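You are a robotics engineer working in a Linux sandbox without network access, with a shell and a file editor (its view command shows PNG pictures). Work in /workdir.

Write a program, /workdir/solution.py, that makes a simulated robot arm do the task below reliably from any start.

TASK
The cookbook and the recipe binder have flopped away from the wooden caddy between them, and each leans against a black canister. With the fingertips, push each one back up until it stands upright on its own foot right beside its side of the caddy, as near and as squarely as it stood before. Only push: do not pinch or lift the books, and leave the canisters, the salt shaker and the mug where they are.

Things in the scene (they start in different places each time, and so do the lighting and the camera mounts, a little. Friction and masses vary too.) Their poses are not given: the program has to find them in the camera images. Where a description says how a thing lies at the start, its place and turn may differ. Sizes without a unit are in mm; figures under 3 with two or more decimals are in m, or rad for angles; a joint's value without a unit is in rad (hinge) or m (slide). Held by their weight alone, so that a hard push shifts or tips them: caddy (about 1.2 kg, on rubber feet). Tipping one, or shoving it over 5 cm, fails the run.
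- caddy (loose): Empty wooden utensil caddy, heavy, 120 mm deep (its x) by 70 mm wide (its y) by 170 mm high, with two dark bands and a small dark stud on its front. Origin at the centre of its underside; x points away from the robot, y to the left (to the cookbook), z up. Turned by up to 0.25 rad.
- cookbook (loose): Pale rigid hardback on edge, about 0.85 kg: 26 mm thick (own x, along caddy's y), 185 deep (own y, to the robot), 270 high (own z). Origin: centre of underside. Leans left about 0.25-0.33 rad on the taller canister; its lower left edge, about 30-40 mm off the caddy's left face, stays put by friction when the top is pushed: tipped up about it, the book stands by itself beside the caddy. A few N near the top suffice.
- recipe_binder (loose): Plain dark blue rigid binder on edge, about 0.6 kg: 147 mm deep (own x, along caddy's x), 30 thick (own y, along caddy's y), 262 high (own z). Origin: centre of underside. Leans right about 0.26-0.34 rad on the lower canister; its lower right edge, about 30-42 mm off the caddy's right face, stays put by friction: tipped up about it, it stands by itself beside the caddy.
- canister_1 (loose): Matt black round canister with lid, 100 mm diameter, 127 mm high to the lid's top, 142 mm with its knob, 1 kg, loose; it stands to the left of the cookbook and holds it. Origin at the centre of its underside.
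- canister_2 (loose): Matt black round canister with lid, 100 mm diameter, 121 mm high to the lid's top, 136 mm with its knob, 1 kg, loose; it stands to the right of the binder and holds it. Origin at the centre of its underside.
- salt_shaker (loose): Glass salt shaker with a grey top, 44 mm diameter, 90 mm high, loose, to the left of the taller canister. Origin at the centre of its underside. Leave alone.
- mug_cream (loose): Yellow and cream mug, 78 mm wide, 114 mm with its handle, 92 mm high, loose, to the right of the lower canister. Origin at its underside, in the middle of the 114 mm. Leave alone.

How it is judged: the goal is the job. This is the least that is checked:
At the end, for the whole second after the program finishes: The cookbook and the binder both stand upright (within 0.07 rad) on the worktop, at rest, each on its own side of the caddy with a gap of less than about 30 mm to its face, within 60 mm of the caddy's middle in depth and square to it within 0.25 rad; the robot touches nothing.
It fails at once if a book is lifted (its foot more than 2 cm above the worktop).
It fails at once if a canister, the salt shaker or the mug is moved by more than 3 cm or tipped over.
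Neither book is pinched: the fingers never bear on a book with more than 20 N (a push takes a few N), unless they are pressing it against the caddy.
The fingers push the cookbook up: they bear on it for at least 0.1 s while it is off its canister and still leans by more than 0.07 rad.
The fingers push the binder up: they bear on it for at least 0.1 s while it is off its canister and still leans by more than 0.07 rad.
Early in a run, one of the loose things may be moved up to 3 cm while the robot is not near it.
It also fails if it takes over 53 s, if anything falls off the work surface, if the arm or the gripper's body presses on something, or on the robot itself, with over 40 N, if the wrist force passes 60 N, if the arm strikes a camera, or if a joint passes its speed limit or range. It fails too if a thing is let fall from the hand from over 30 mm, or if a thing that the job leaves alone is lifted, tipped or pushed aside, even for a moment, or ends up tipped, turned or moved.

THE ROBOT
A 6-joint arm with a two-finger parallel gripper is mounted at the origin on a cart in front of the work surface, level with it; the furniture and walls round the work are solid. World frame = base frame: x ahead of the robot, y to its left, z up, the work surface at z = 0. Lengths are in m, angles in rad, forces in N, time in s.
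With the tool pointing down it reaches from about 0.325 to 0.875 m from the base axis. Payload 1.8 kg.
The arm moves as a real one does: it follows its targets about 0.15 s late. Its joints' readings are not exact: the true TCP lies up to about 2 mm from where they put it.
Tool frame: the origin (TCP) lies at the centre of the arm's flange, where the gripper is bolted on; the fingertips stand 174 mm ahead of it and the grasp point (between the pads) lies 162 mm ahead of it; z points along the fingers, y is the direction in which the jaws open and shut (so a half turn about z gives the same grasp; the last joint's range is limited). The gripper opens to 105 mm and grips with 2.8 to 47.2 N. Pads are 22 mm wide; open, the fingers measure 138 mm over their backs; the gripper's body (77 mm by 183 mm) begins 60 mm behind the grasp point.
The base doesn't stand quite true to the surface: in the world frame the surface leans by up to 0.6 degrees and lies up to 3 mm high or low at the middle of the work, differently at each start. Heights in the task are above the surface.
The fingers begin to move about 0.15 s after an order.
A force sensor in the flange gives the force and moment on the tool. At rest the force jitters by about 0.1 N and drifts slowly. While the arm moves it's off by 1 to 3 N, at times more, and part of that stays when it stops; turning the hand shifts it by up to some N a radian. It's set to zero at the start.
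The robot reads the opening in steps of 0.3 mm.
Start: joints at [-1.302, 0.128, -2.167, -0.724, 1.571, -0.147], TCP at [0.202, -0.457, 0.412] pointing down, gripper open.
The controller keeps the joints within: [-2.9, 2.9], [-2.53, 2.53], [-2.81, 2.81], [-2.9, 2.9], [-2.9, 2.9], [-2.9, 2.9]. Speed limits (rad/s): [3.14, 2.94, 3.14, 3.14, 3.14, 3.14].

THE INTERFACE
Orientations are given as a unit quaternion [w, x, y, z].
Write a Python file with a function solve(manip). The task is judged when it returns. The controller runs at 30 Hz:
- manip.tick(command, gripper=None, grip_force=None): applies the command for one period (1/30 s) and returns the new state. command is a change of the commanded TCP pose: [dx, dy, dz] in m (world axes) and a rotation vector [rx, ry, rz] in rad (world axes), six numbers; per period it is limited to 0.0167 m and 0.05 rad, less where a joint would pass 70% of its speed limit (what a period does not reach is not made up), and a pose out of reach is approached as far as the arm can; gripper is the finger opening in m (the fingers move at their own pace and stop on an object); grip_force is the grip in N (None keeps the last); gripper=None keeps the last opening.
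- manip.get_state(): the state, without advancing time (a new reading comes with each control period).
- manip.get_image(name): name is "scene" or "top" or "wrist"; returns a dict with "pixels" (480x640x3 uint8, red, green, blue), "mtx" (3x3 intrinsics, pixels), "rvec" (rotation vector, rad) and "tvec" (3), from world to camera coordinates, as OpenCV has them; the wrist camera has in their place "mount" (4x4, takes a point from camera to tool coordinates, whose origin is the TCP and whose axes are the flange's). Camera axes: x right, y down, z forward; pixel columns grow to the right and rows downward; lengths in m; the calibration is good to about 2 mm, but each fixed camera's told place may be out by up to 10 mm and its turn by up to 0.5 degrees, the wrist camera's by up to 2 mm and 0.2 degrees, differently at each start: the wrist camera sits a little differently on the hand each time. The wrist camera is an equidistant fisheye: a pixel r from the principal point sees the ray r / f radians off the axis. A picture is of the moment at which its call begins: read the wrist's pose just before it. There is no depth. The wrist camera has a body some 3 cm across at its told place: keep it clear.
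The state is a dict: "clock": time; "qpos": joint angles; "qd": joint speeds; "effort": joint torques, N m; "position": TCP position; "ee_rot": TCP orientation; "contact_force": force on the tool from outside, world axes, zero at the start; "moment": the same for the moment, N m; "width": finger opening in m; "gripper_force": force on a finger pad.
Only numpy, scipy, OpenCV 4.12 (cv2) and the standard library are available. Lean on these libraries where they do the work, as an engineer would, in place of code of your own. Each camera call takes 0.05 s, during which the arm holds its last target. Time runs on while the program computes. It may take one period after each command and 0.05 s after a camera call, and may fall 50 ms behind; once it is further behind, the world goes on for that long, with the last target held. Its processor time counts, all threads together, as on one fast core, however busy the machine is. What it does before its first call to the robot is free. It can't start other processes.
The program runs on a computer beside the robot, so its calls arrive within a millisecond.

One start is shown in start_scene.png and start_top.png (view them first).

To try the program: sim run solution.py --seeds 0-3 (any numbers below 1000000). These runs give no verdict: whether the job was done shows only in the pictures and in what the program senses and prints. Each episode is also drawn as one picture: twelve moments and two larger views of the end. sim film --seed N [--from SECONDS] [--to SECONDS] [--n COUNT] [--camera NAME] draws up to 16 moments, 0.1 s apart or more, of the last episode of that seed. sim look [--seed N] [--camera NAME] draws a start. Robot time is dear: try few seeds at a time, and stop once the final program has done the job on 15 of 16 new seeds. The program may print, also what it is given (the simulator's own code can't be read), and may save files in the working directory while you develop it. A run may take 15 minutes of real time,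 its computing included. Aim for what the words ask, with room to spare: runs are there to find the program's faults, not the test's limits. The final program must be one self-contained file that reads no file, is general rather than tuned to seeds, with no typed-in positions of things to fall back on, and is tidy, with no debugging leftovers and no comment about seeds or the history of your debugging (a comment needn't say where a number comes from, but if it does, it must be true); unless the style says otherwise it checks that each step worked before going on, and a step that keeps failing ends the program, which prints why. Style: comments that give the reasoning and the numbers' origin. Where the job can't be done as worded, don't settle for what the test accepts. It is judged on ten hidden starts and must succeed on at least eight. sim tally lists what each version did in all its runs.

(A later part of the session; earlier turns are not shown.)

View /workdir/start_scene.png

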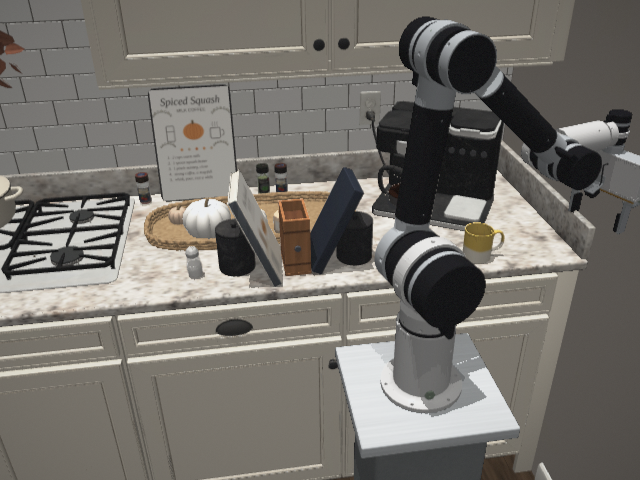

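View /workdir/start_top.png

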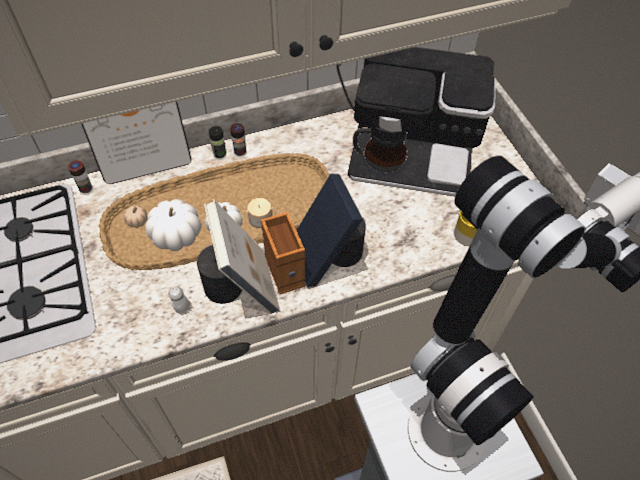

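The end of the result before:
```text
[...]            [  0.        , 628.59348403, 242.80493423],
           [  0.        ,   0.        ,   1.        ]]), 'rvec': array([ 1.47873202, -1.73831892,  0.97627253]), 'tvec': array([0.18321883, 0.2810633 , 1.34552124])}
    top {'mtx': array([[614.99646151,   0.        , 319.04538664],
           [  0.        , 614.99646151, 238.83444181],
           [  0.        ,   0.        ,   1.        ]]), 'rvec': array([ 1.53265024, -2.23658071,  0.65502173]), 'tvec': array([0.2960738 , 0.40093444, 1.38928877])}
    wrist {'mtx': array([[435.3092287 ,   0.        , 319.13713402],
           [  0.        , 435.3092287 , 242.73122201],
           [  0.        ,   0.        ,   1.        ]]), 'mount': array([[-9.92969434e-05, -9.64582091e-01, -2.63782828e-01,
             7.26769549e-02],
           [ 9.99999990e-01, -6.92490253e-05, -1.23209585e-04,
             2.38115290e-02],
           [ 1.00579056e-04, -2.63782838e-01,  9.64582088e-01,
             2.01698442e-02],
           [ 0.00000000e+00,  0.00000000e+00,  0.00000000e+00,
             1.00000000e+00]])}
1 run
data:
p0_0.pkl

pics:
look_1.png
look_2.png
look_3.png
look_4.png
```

```bash
cd /workdir; cat > geo.py <<'E'
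import pickle, numpy as np, cv2
from scipy.spatial.transform import Rotation as Ro
np.set_printoptions(precision=3,suppress=True)
d=pickle.load(open('data/p0_0.pkl','rb'))
for n in ('scene','top'):
    R=cv2.Rodrigues(d[n]['rvec'])[0]; print(n,-R.T@d[n]['tvec'],R[2])
    cv2.imwrite(f'pics/p0_{n}.png',cv2.resize(d[n]['pixels'][...,::-1],None,fx=2,fy=2,interpolation=cv2.INTER_CUBIC))
q=d['state']['ee_rot']; print(Ro.from_quat(q,scalar_first=True).as_matrix())
E
python3 geo.py
```

View /workdir/pics/p0_scene.png

View /workdir/pics/p0_top.png

```text
scene [-0.971  0.329  0.934] [ 0.848 -0.128 -0.513]
top [-0.317  0.397  1.386] [ 0.527 -0.175 -0.832]
[[ 0.404 -0.915 -0.001]
 [-0.915 -0.404  0.002]
 [-0.002 -0.    -1.   ]]
```

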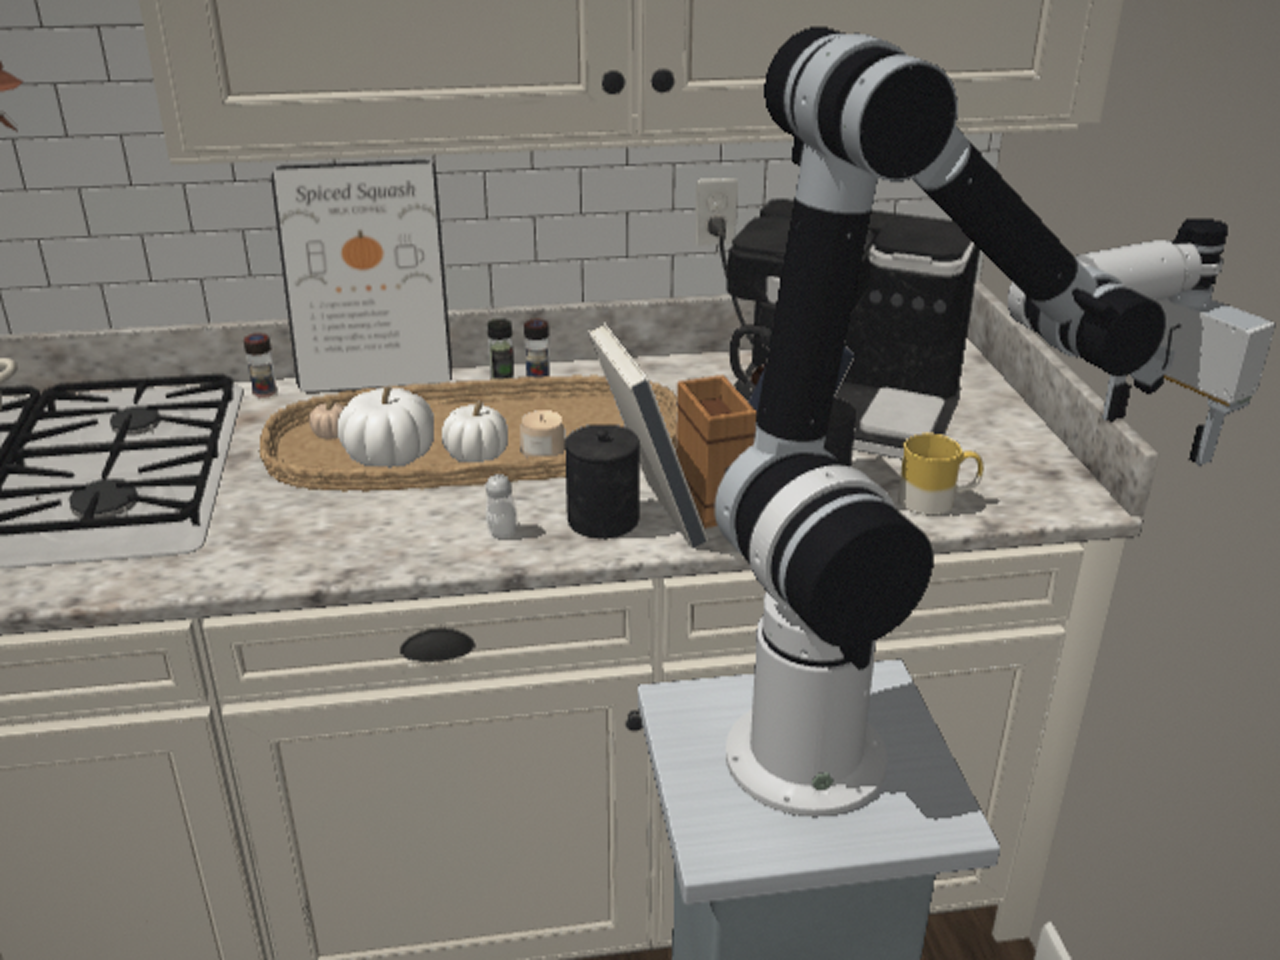

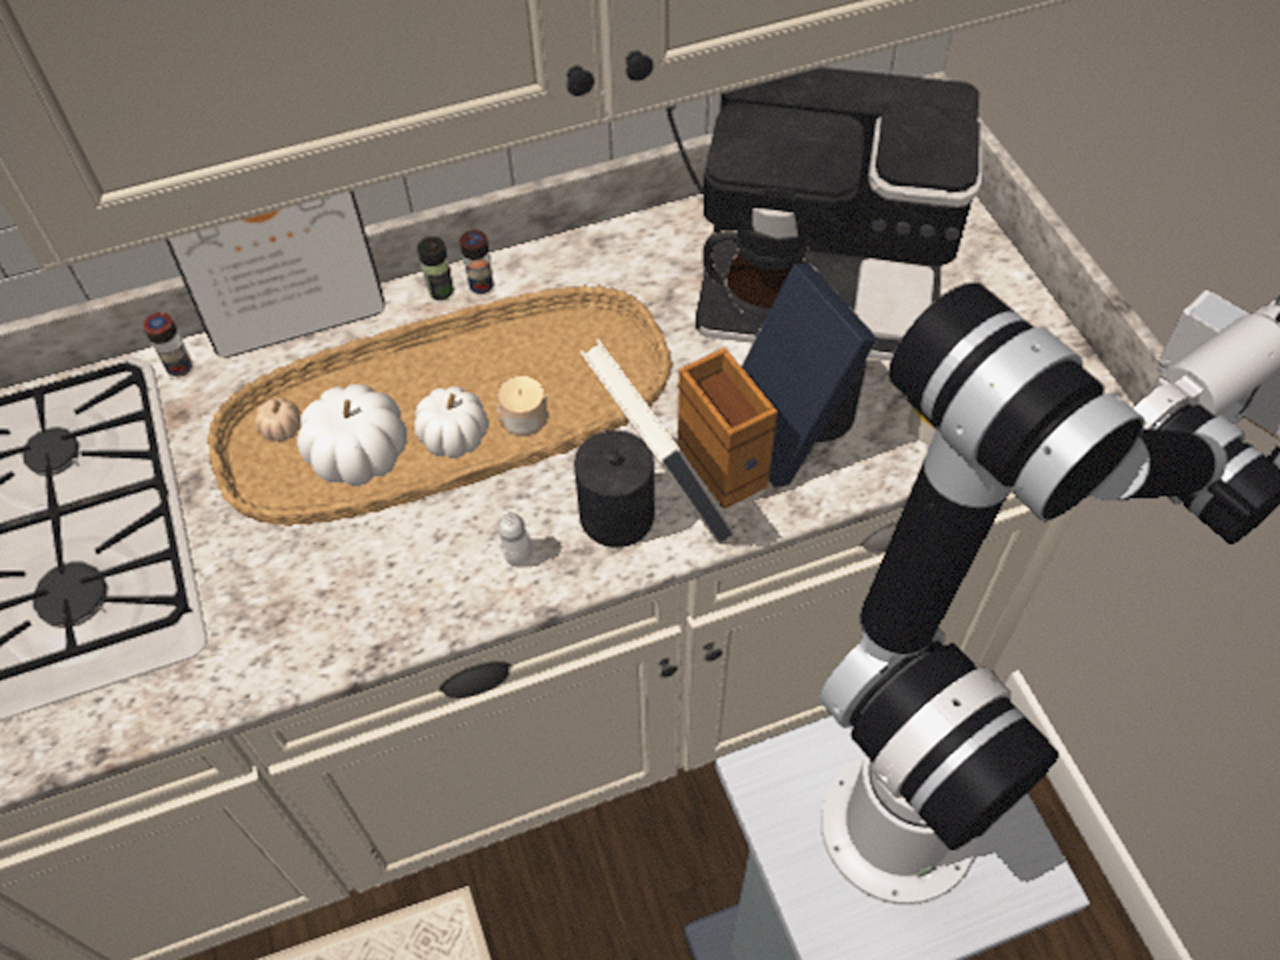

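```bash
cd /workdir; cat >> geo.py <<'E'
def ray(n,uv):
    R=cv2.Rodrigues(d[n]['rvec'])[0]; c=-R.T@d[n]['tvec']
    u=(np.array(uv)+.5)/2-.5
    v=R.T@np.linalg.solve(d[n]['mtx'],[*u,1]); return c,v/np.linalg.norm(v)
def tri(a,b):
    A=0;B=0
    for c,v in (ray('scene',a),ray('top',b)):
        P=np.eye(3)-np.outer(v,v);A=A+P;B=B+P@c
    return np.linalg.solve(A,B)
def onz(n,uv,z):
    c,v=ray(n,uv); return c+v*(z-c[2])/v[2]
print('knob',tri((613,82),(579,81)),tri((662,80),(639,65)))
print('cab corner',tri((172,160),(42,265)))
print('can knob',tri((604,436),(617,456)))
print('cook top front',tri((636,385),(672,455)),'back',tri((598,330),(593,348)))
print('cook foot',tri((700,544),(726,538)))
print('caddy',tri((680,382),(680,368)),tri((715,420),(731,432)))
print('edge',onz('top',(400,665),0),onz('top',(800,540),0))
print('coffee',tri((735,255),(708,178)),tri((965,265),(975,190)))
print('pumpkin',tri((386,392),(350,402)),'candle',tri((541,418),(521,392)))
print('mug',onz('scene',(932,505),0))
print('binder',onz('top',(805,265),.25),onz('top',(872,340),.25),onz('top',(780,485),0))
print('wall', onz('top',(1020,672),-.8))
E
python3 geo.py
```

```text
scene [-0.971  0.329  0.934] [ 0.848 -0.128 -0.513]
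top [-0.317  0.397  1.386] [ 0.527 -0.175 -0.832]
[[ 0.404 -0.915 -0.001]
 [-0.915 -0.404  0.002]
 [-0.002 -0.    -1.   ]]
knob [0.71  0.105 0.542] [0.709 0.038 0.542]
cab corner [0.752 0.69  0.457]
can knob [0.53  0.149 0.112]
cook top front [0.423 0.118 0.239] back [0.609 0.145 0.234]
cook foot [ 0.44   0.032 -0.019]
caddy [0.607 0.031 0.147] [0.492 0.007 0.143]
edge [0.41  0.477 0.   ] [ 0.392 -0.057  0.   ]
coffee [ 0.811 -0.09   0.252] [ 0.633 -0.382  0.283]
pumpkin [0.755 0.447 0.094] candle [0.724 0.222 0.045]
mug [ 0.452 -0.296  0.   ]
binder [ 0.624 -0.149  0.25 ] [ 0.484 -0.171  0.25 ] [ 0.48  -0.068  0.   ]
wall [ 0.379 -0.585 -0.8  ]
```

```bash
cd /workdir; cat > probe1.py <<'E'
import numpy as np, pickle, time, os
from scipy.spatial.transform import Rotation as Ro
def solve(manip):
    s=manip.get_state()
    log=[]; views=[]
    P=[s['position'].copy(), Ro.from_quat(s['ee_rot'],scalar_first=True)]
    def tick(c,g=None):
        s=manip.tick(c,gripper=g); log.append((s,P[0].copy(),P[1].as_quat())); return s
    def move(p,R,g=None):
        p0,R0=P; p=np.array(p,float); rv=(R*R0.inv()).as_rotvec()
        T=max(np.linalg.norm(p-p0)/0.22,np.linalg.norm(rv)/0.6,0.5); n=int(T*30)
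        for i in range(1,n+1):
            u=(1-np.cos(np.pi*i/n))/2
            pn=p0+(p-p0)*u; Rn=Ro.from_rotvec(rv*u)*R0
            c=np.r_[pn-P[0],(Rn*P[1].inv()).as_rotvec()]; P[:]=pn,Rn
            tick(c,g)
        for i in range(12): s=tick(np.zeros(6))
        print(round(s['clock'],2),np.round(s['position']-p,4),np.round((Ro.from_quat(s['ee_rot'],scalar_first=True)*R.inv()).as_rotvec(),4),np.round(s['qpos'],2),np.round(s['contact_force'],2))
    def snap(names):
        for n in names:
            s=manip.get_state(); views.append((n,s,manip.get_image(n)))
    down=Ro.from_matrix(np.diag([1.,-1,-1]))
    def pose(pitch,roll=0): return Ro.from_rotvec([roll,0,0])*Ro.from_rotvec([0,-pitch,0])*down
    snap(['top','scene'])
    move([0.33,-0.2,0.55],Ro.from_rotvec([0,0,-0.4])*pose(0.3),0.0); snap(['wrist'])
    move([0.30,-0.02,0.55],pose(0.45)); snap(['wrist'])
    move([0.30,0.12,0.55],pose(0.45)); snap(['wrist','top','scene'])
    move([0.30,0.26,0.55],pose(0.45)); snap(['wrist'])
    move([0.40,0.40,0.52],pose(0.25,-0.5)); snap(['wrist'])
    move([0.45,0.12,0.55],pose(0.15)); snap(['wrist'])
    move([0.40,-0.15,0.52],pose(0.25,0.5)); snap(['wrist','top','scene'])
    pickle.dump(dict(log=log,views=views),open('data/p1_%d.pkl'%len([f for f in os.listdir('data') if f.startswith('p1')]),'wb'))
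E
sim run probe1.py --seeds 2; ls data pics
```

```text
seed 2: ran (11.65 s)
  peaks (forces smoothed over 0.04 s; joint_speed as a share of its limit): {'wrist_N': 1.37, 'joint_speed': 0.41}
  printed:
    1.93 [-0.0007 -0.0001  0.001 ] [-0.002  -0.0026 -0.0014] [-0.75 -0.34 -2.27 -0.65  1.67 -0.33] [-0.64  1.5   0.14]
    3.18 [ 0.0001 -0.0004  0.0015] [ 0.0003 -0.0025  0.0007] [-0.33 -0.58 -2.47 -0.75  1.72 -0.3 ] [-0.63  2.09  0.85]
    4.27 [-0.0009 -0.0009  0.0005] [-0.0001 -0.0024 -0.0015] [ 0.16 -0.49 -2.46 -0.85  1.5   0.14] [-0.76  2.4   0.66]
    5.45 [ 0.0004 -0.0005  0.0009] [ 0.0003 -0.0031 -0.001 ] [ 0.55 -0.25 -2.3  -0.87  1.34  0.51] [-0.9   2.04  0.63]
    6.77 [-0.0002 -0.0005  0.0018] [ 0.0014 -0.0037  0.0008] [ 0.69  0.14 -1.7  -0.15  1.03  0.66] [-0.59  2.85 -0.79]
    8.52 [0.0002 0.0008 0.0012] [-0.0007 -0.0032  0.0015] [ 0.11 -0.13 -2.03 -0.49  1.55  0.1 ] [-0.07  2.5   0.37]
    10.2 [-0.0005  0.0003  0.0005] [-0.0004 -0.0017 -0.0008] [-0.58 -0.24 -2.1  -0.23  2.12 -0.53] [-0.81  1.62  0.94]
seed 2 drawn, picture: /workdir/pics/film_2_2.png
1 run
data:
p0_0.pkl
p1_0.pkl

pics:
film_2_2.png
look_1.png
look_2.png
look_3.png
look_4.png
p0_scene.png
p0_top.png
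```

```bash
cd /workdir; cat > show.py <<'E'
import pickle,sys,numpy as np,cv2
d=pickle.load(open(sys.argv[1],'rb'))
ims=[v[2]['pixels'][...,::-1] for v in d['views'] if v[0]=='wrist']+[v[2]['pixels'][...,::-1] for v in d['views'] if v[0]!='wrist'][2:4]
while len(ims)%3: ims.append(ims[0]*0)
cv2.imwrite('pics/m.png',np.vstack([np.hstack(ims[i:i+3]) for i in range(0,len(ims),3)]))
E
python3 show.py data/p1_0.pkl
```

View /workdir/pics/m.png

View /workdir/pics/film_2_2.png

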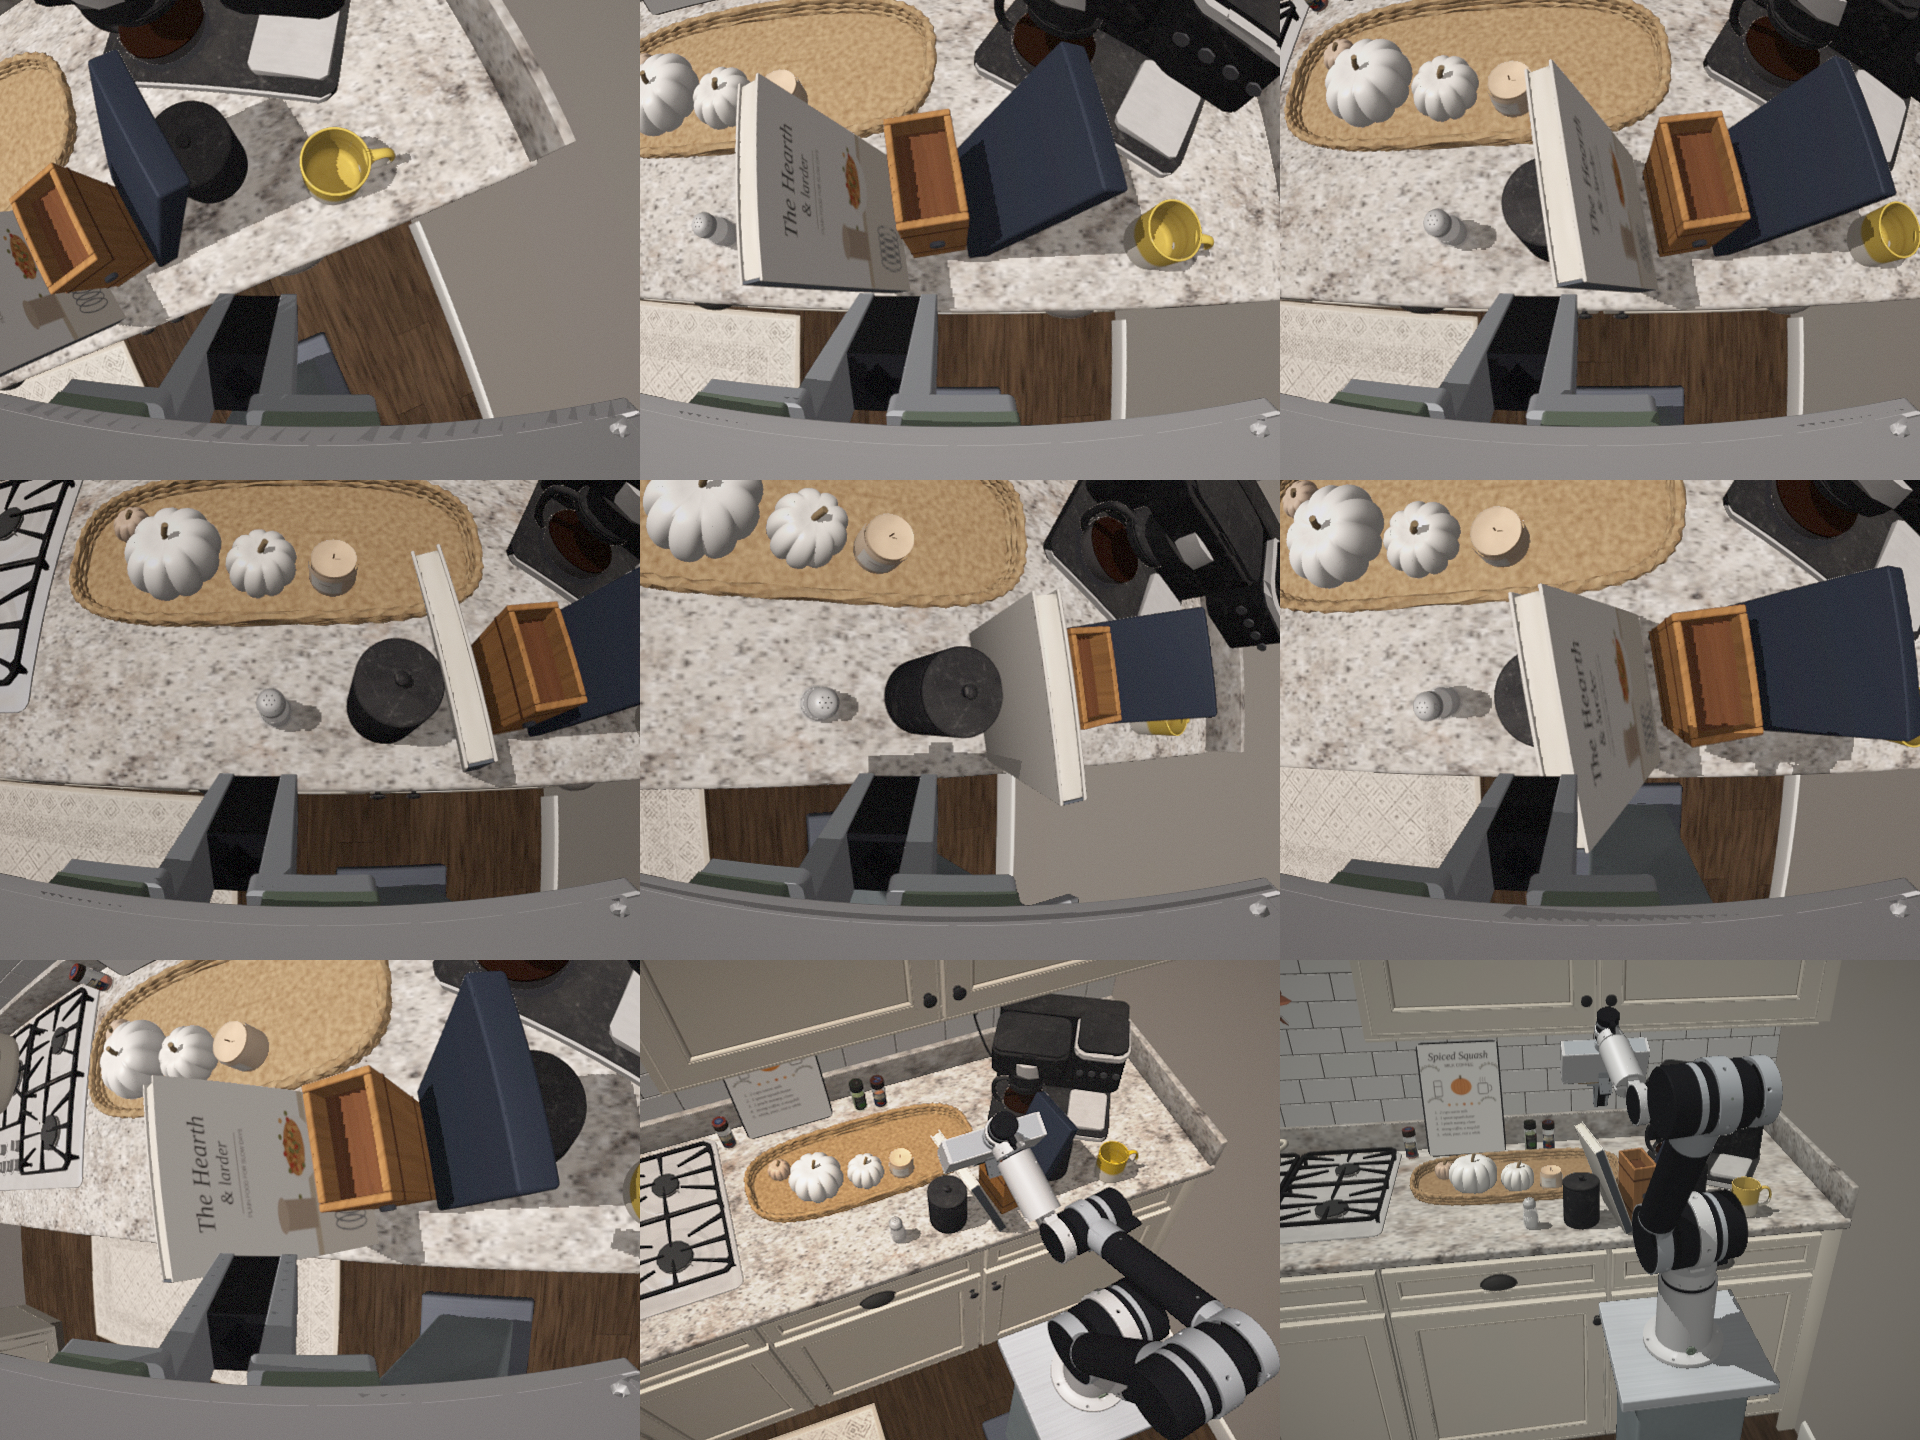

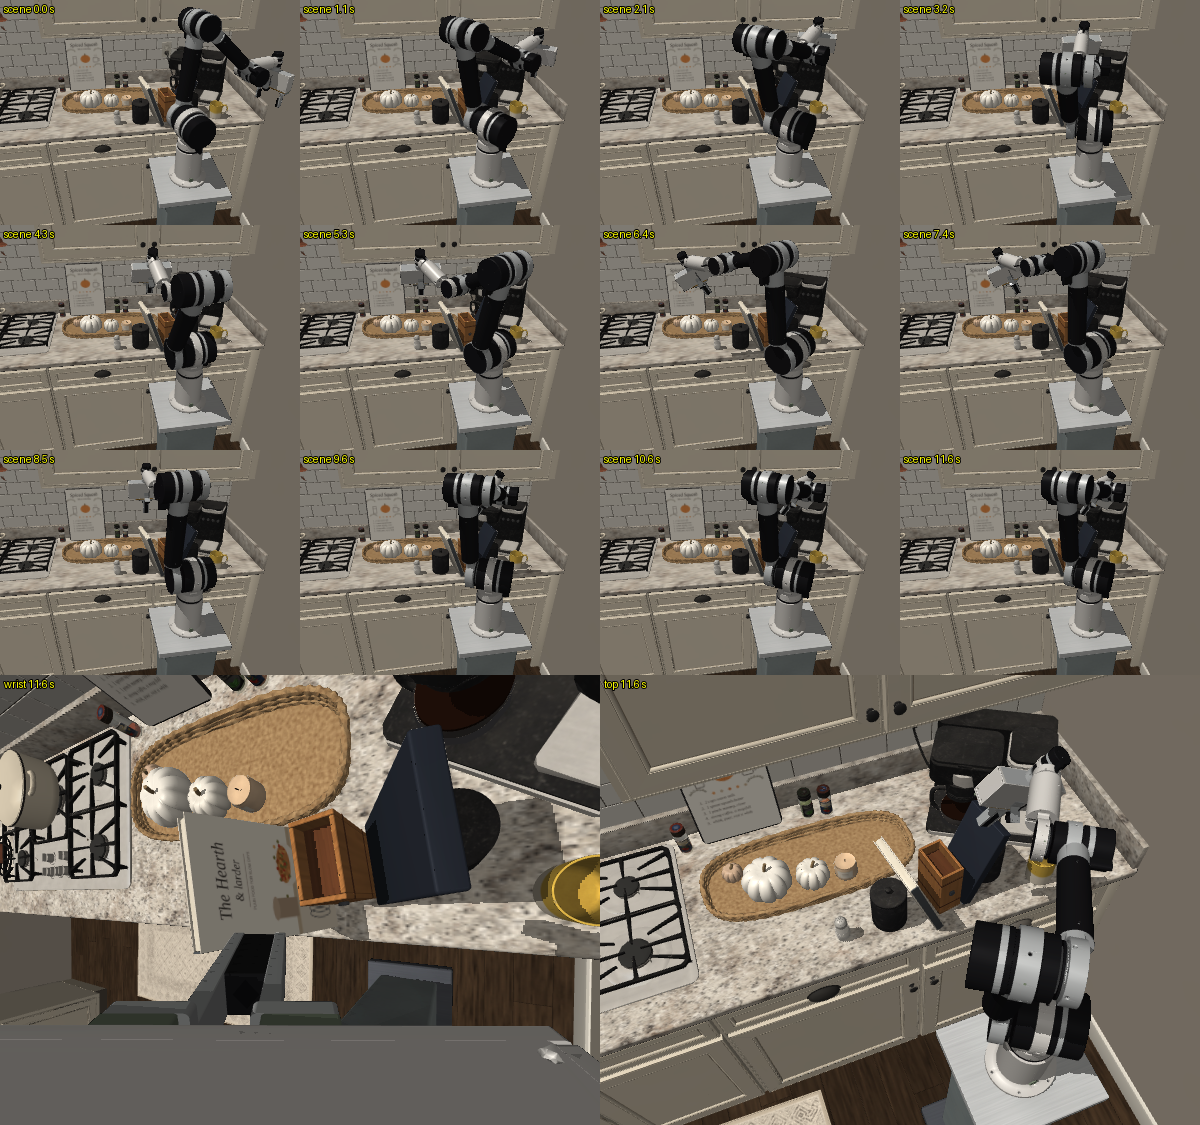

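```bash
cd /workdir; cat > kin.py <<'E'
import pickle,numpy as np
from scipy.spatial.transform import Rotation as Ro
from scipy.optimize import least_squares
np.set_printoptions(precision=4,suppress=True,linewidth=150)
d=pickle.load(open('data/p1_0.pkl','rb'))
Q=np.array([l[0]['qpos'] for l in d['log']]);P=np.array([l[0]['position'] for l in d['log']]);R=Ro.from_quat([l[0]['ee_rot'] for l in d['log']],scalar_first=True)
import itertools
E=np.eye(3); best=[]
for s2,s3,s4,a5,a6 in itertools.product((1,-1),(1,-1),(1,-1),range(6),range(6)):
    ax=[E[2],s2*E[1],s3*E[1],s4*E[1],E[a5%3]*(1-2*(a5//3)),E[a6%3]*(1-2*(a6//3))]
    r=Ro.identity()
    for i in range(6): r=r*Ro.from_rotvec(Q[::20,i,None]*ax[i])
    r0=r.inv()*R[::20]; best.append(((r0*r0[0].inv()).magnitude().max(),ax,r0[0]))
best.sort(key=lambda b:b[0]); e,ax,r0=best[0]; print(e,np.array(ax),r0.as_matrix())
r=Ro.identity(len(Q));A=[np.tile(E,(len(Q),1,1))]
for i in range(6):
    r=r*Ro.from_rotvec(Q[:,i,None]*ax[i]);A.append(r.as_matrix())
A=np.concatenate(A,2).reshape(-1,21);x=np.linalg.lstsq(A,P.ravel(),rcond=1e-6)[0];print(x.reshape(7,3),np.abs(A@x-P.ravel()).max())
pickle.dump((ax,r0,x.reshape(7,3)),open('data/kin.pkl','wb'))
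W=[v for v in d['views'] if v[0]=='wrist']
def ray(i,uv):
    _,s,im=W[i];K=im['mtx'];p=(np.array(uv)-K[:2,2])/K[0,0];t=np.linalg.norm(p);v=np.r_[p/t*np.sin(t),np.cos(t)]
    Rt=Ro.from_quat(s['ee_rot'],scalar_first=True).as_matrix();M=im['mount']
    return s['position']+Rt@M[:3,3],Rt@M[:3,:3]@v
def tri(*obs):
    A=0;B=0
    for i,uv in obs:
        c,v=ray(i,uv);Pm=np.eye(3)-np.outer(v,v);A=A+Pm;B=B+Pm@c
    return np.linalg.solve(A,B)
print('coffee base front left',tri((1,(335,75)),(2,(425,80)),(3,(509,72))))
print('coffee base front right',tri((0,(332,98)),(1,(532,171))))
print('caddy fl',tri((1,(260,230)),(2,(400,232)),(5,(400,263))))
im=W[1][2]['pixels']
import cv2
cv2.imwrite('pics/m.png',cv2.resize(im[...,::-1],None,fx=2.5,fy=2.5,interpolation=cv2.INTER_CUBIC))
F=np.array([l[0]['contact_force'] for l in d['log']]);print(F[::8])
E
python3 kin.py
```

View /workdir/pics/m.png

```text
6.521083742145177e-16 [[ 0.  0.  1.]
 [ 0.  1.  0.]
 [-0. -1. -0.]
 [ 0.  1.  0.]
 [ 0.  0.  1.]
 [-0. -1. -0.]] [[ 0. -1. -0.]
 [ 0.  0. -1.]
 [ 1.  0.  0.]]
[[-0.     -0.      0.1385]
 [-0.      0.0183  0.1385]
 [-0.      0.0183  0.3937]
 [-0.      0.0183  0.3212]
 [ 0.      0.0183  0.1019]
 [ 0.     -0.0211  0.1019]
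 [ 0.     -0.0211  0.    ]] 1.3322676295501878e-15
coffee base front left [ 0.7382 -0.066   0.0093]
coffee base front right [ 0.5734 -0.3455  0.0316]
caddy fl [0.4629 0.0169 0.1466]
[[-0.0097 -0.0557 -0.1168]
 [-0.9409 -0.825  -1.1194]
 [ 0.0184  1.1354 -0.4622]
 [-0.7199 -0.2376  0.1149]
 [-1.1818  0.9909  0.419 ]
 [ 0.4834  2.0581 -0.4598]
 [-0.5428  1.5922 -0.0299]
 [-0.2506  1.4474  0.1953]
 [ 0.2334  0.737  -0.0529]
 [-0.8252  2.6032  1.0607]
 [-1.6559  3.6065  0.4228]
 [-0.6901  2.0578  0.8233]
 [-0.9221  1.3575  0.7155]
 [-0.7065  1.0158  1.6153]
 [-0.7034  3.3089  0.5392]
 [-1.4487  2.3006  0.8942]
 [-0.7043  0.3064  1.2779]
 [-1.0433  1.4039 -0.0057]
 [-0.7944  2.5548 -0.0635]
 [-0.897   2.0382  0.6285]
 [-1.4397  0.9263  1.7316]
 [-2.1508  3.159   1.676 ]
 [ 0.4951  2.7606 -0.5657]
 [-0.7556  2.8353 -0.8515]
 [-0.6794  2.753  -0.6624]
 [ 0.2535  3.9733  0.0232]
 [-0.3844  2.6687 -0.4873]
 [-0.2577  1.7447  0.4683]
 [-1.4247  2.0584 -0.0145]
 [-0.6404  2.189   0.2489]
 [ 0.0135  2.5649  0.306 ]
 [ 0.1337  3.0493  1.0525]
 [ 0.0307  2.3236  0.3706]
 [ 0.5273  2.3159  0.8025]
 [ 0.0436  0.2318 -0.4432]
 [-0.8699  1.5854  0.5584]
 [-0.6075  1.6115  0.7791]]
```

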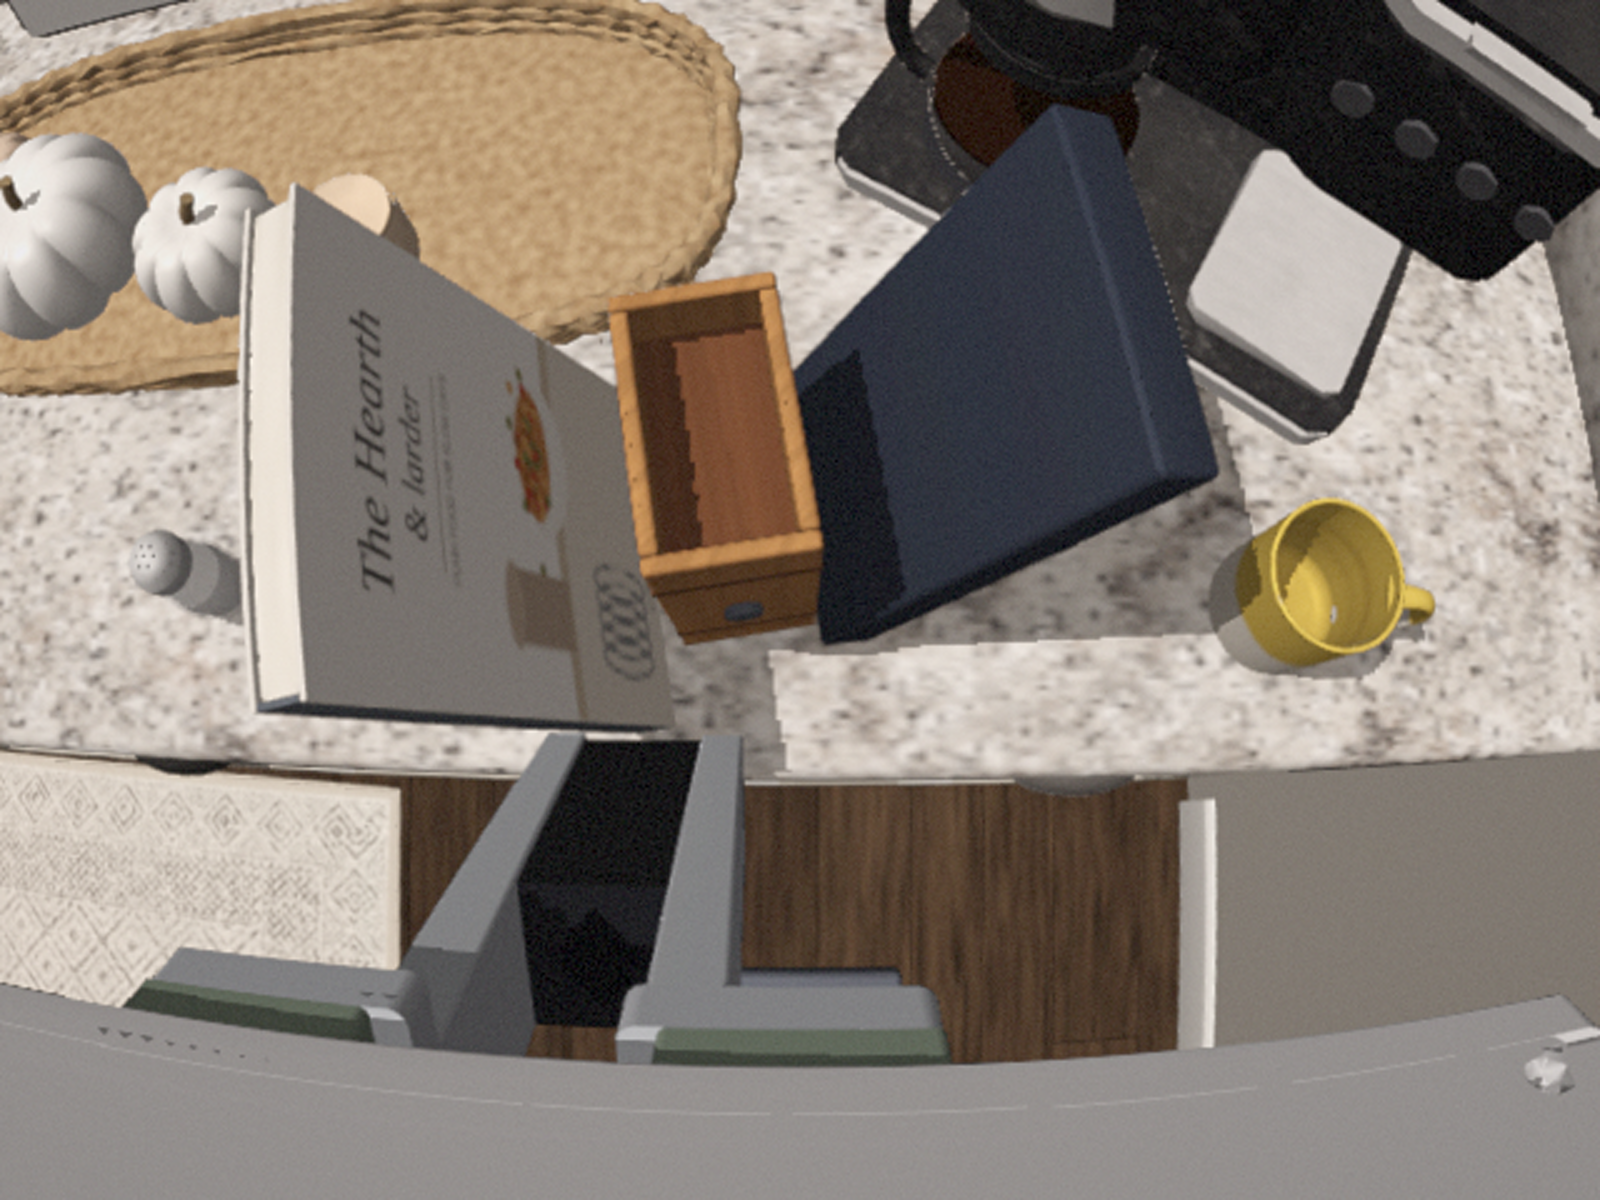

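```bash
cd /workdir; cat > chk.py <<'E'
import pickle,numpy as np,cv2
d=pickle.load(open('data/p1_0.pkl','rb'))
W=[v for v in d['views'] if v[0]=='wrist']
T=[]
for i,(x,y) in [(1,(210,90)),(2,(340,90)),(5,(340,100)),(6,(280,90))]:
    c=W[i][2]['pixels'][y:y+200,x:x+160,::-1]
    c=cv2.resize(c,None,fx=3,fy=3,interpolation=cv2.INTER_CUBIC); T.append(c)
cv2.imwrite('pics/m.png',np.hstack(T))
E
python3 chk.py
```

View /workdir/pics/m.png

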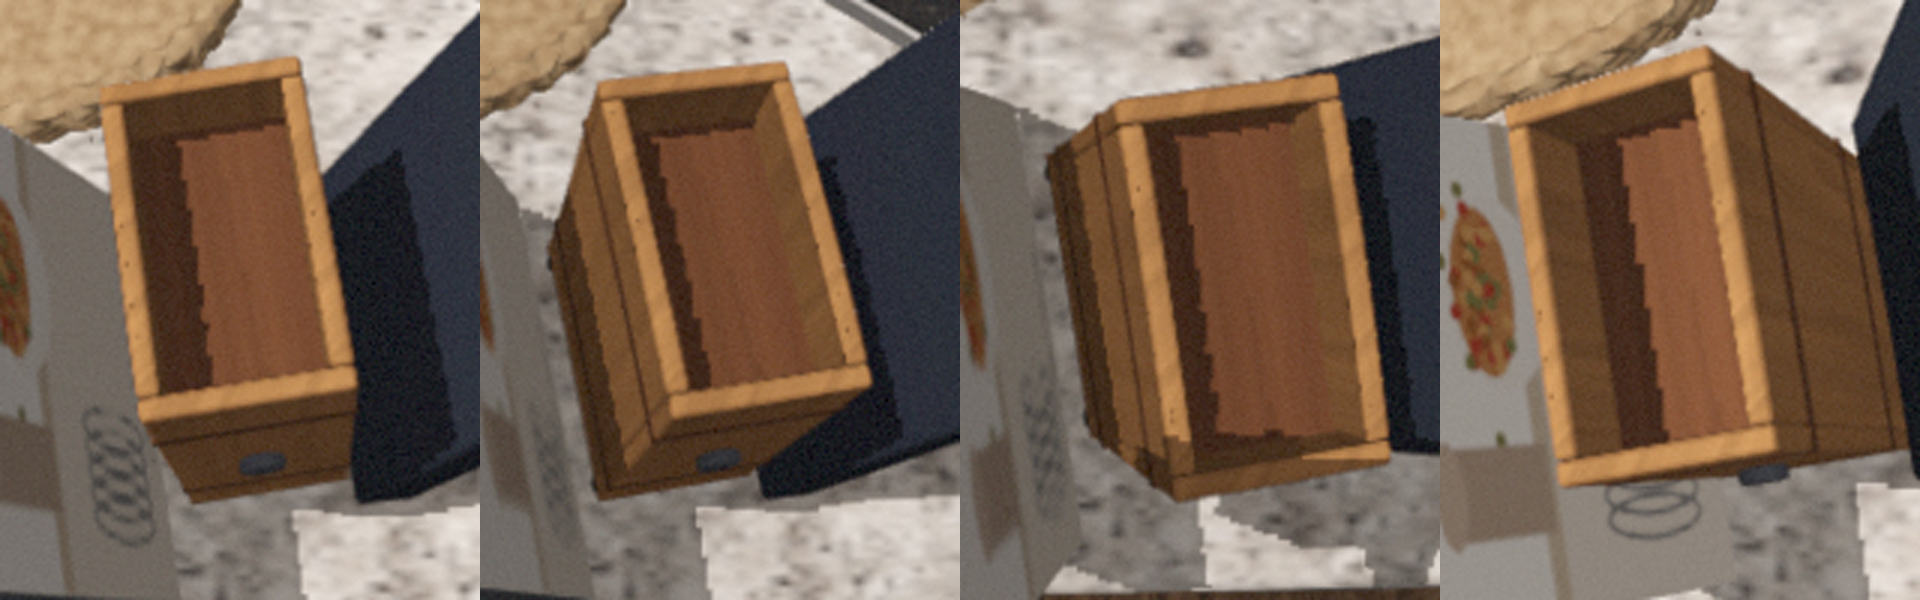

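```bash
cd /workdir; cat >> kin.py <<'E'
C={1:[(244,119),(309.7,109),(329,218.7),(257,231)],2:[(379.3,117.3),(442,110.3),(470.7,218.3),(403.3,230)],5:[(392,133.3),(465.7,124.3),(483.3,253.3),(411.7,266)],6:[(302,125.7),(370.3,105),(392.3,239.7),(320.3,251.7)]}
X=np.array([tri(*[(i,np.array(C[i][k])-.5) for i in C]) for k in range(4)]);print(X,np.linalg.norm(X-np.roll(X,1,0),axis=1))
print('foot',tri((1,(273.3,257)),(2,(379.3,256))))
E
python3 kin.py | tail -6
```

```text
 [-0.6075  1.6115  0.7791]]
[[ 0.5782  0.0341  0.1676]
 [ 0.5894 -0.0338  0.1667]
 [ 0.4726 -0.0526  0.1674]
 [ 0.4612  0.0154  0.166 ]] [0.1185 0.0687 0.1183 0.069 ]
foot [0.4606 0.0162 0.0039]
```

```bash
cd /workdir; mkdir -p tops; for s in $(seq 10 29); do f=$(sim look --seed $s --camera top | awk '{print $2}'); mv $f tops/t$s.png; done
python3 - <<'E'
import cv2,numpy as np
ims=[cv2.imread(f'/workdir/tops/t{s}.png') for s in range(10,30)];print(ims[0].shape)
ims=[i[90:370,130:530] for i in ims]
cv2.imwrite('/workdir/pics/m.png',np.vstack([np.hstack(ims[i:i+5]) for i in range(0,20,5)]))
E
```

View /workdir/pics/m.png

```text
(480, 640, 3)
```

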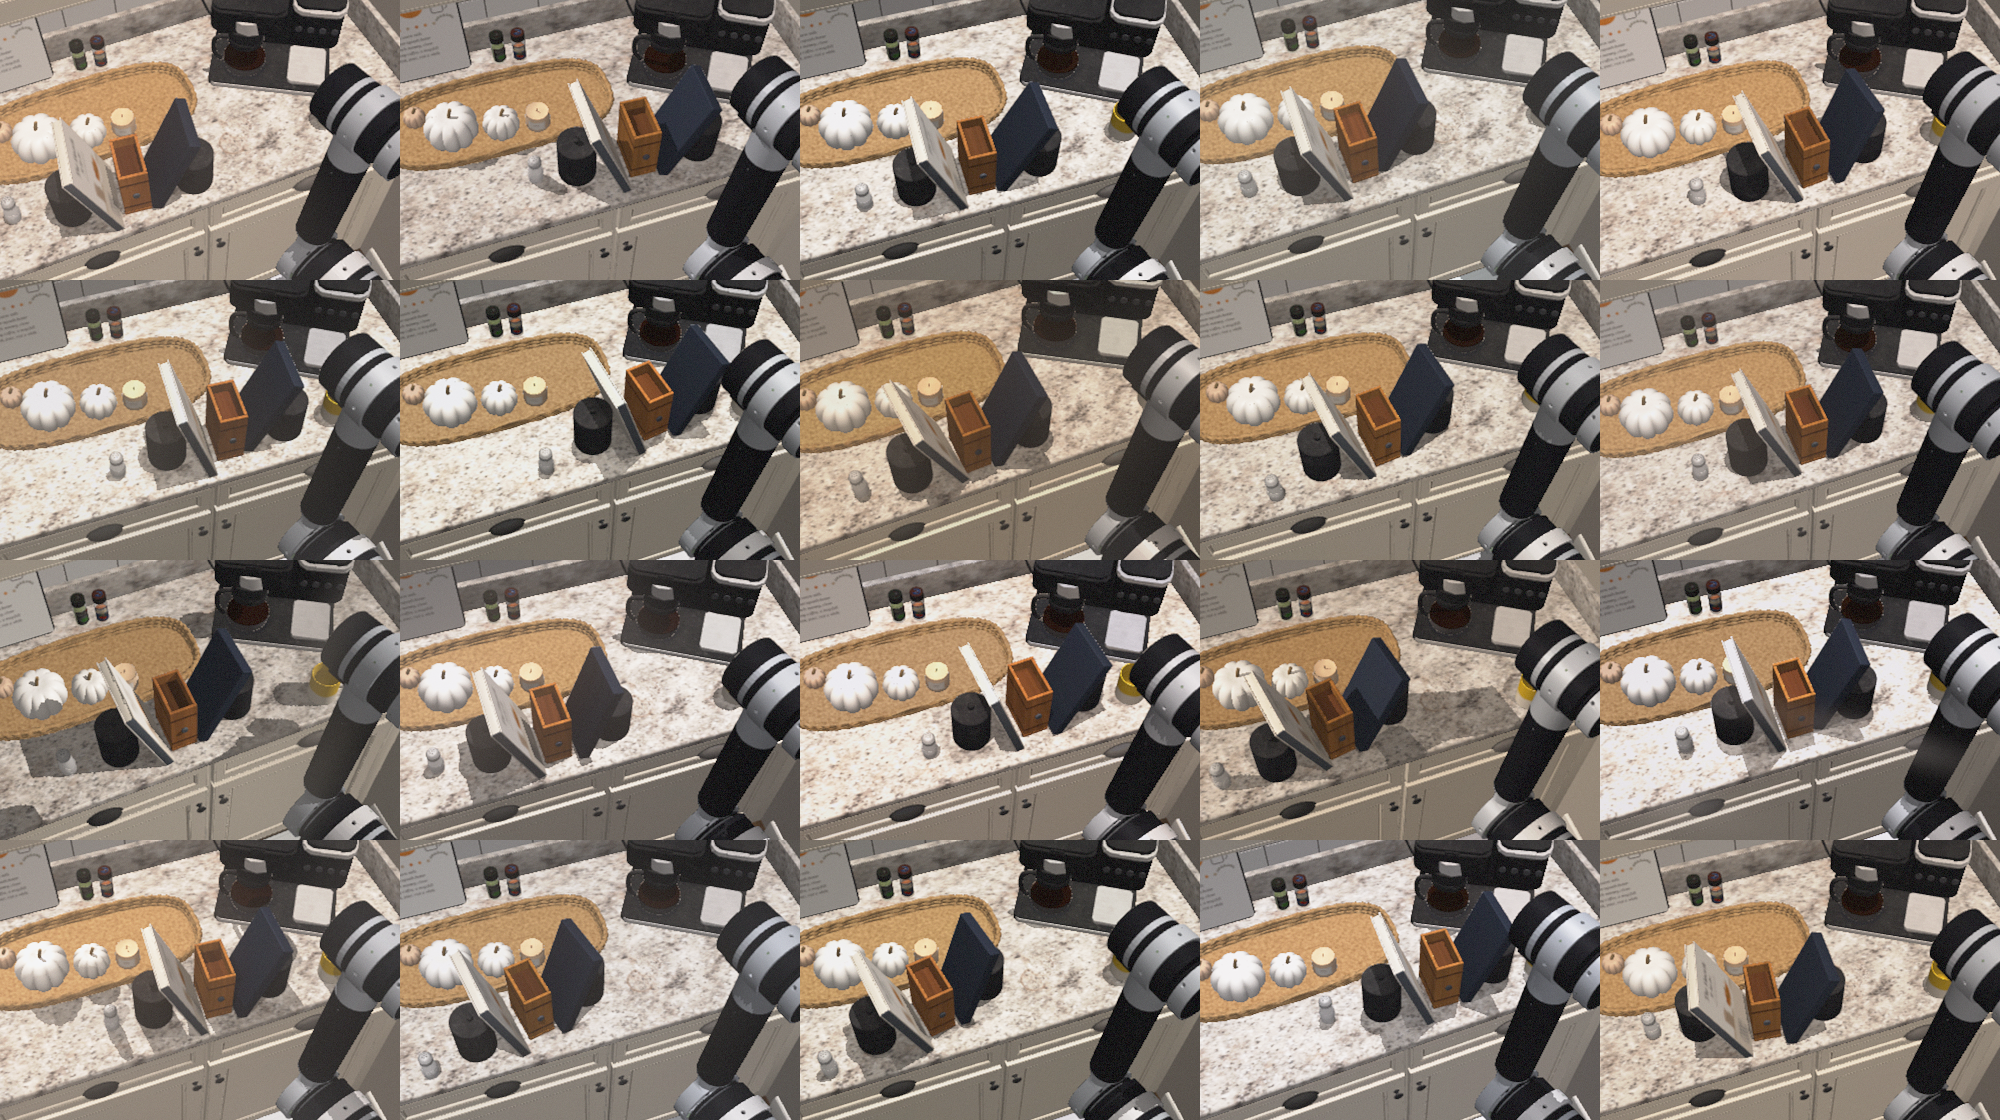

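```bash
cd /workdir; cat > t1.py <<'E'
import cv2,numpy as np,pickle
d=pickle.load(open('data/p0_0.pkl','rb'))['top']
xs=np.arange(0.325,0.875,0.004); ys=np.arange(-0.6,0.6,0.004)
X,Y=np.meshgrid(xs,ys,indexing='ij')
uv=cv2.projectPoints(np.c_[X.ravel(),Y.ravel(),np.full(X.size,0.085)],d['rvec'],d['tvec'],d['mtx'],None)[0].reshape(*X.shape,2).astype('f4')
out=[]
for s in range(10,30):
    im=cv2.imread(f'tops/t{s}.png').astype('f4')
    b,g,r=im.transpose(2,0,1)
    red=(r-g)/(r+g+40)
    m=cv2.remap(red,uv,None,cv2.INTER_LINEAR)
    m=cv2.GaussianBlur(m,(0,0),7)
    i=np.unravel_index(m.argmax(),m.shape)
    far=np.hypot(X-X[i],Y-Y[i])>0.12
    print(s,round(X[i],3),round(Y[i],3),round(m[i],3),round(m[far].max(),3),round(np.median(m),3))
    o=im.astype('u1').copy();cv2.circle(o,tuple(uv[i].astype(int).tolist()),4,(0,255,0),-1);out.append(o[150:330,200:450])
cv2.imwrite('pics/m.png',np.vstack([np.hstack(out[i:i+5]) for i in range(0,20,5)]))
E
python3 t1.py
```

View /workdir/pics/m.png

```text
10 0.545 0.28 0.152 0.121 0.035
11 0.521 -0.02 0.165 0.112 0.031
12 0.541 0.152 0.161 0.111 0.021
13 0.601 0.184 0.161 0.104 0.023
14 0.525 0.072 0.169 0.125 0.033
15 0.533 0.012 0.152 0.097 0.025
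16 0.569 -0.064 0.178 0.113 0.021
17 0.557 0.164 0.166 0.112 0.045
18 0.565 0.14 0.172 0.118 0.031
19 0.541 0.068 0.169 0.115 0.031
20 0.509 0.156 0.151 0.137 0.028
21 0.541 0.22 0.148 0.105 0.025
22 0.537 0.004 0.193 0.123 0.03
23 0.577 0.264 0.165 0.12 0.039
24 0.581 0.088 0.182 0.112 0.022
25 0.533 0.044 0.151 0.11 0.032
26 0.573 0.268 0.145 0.104 0.022
27 0.581 0.264 0.177 0.112 0.024
28 0.553 -0.036 0.167 0.113 0.021
29 0.553 0.188 0.169 0.123 0.035
```

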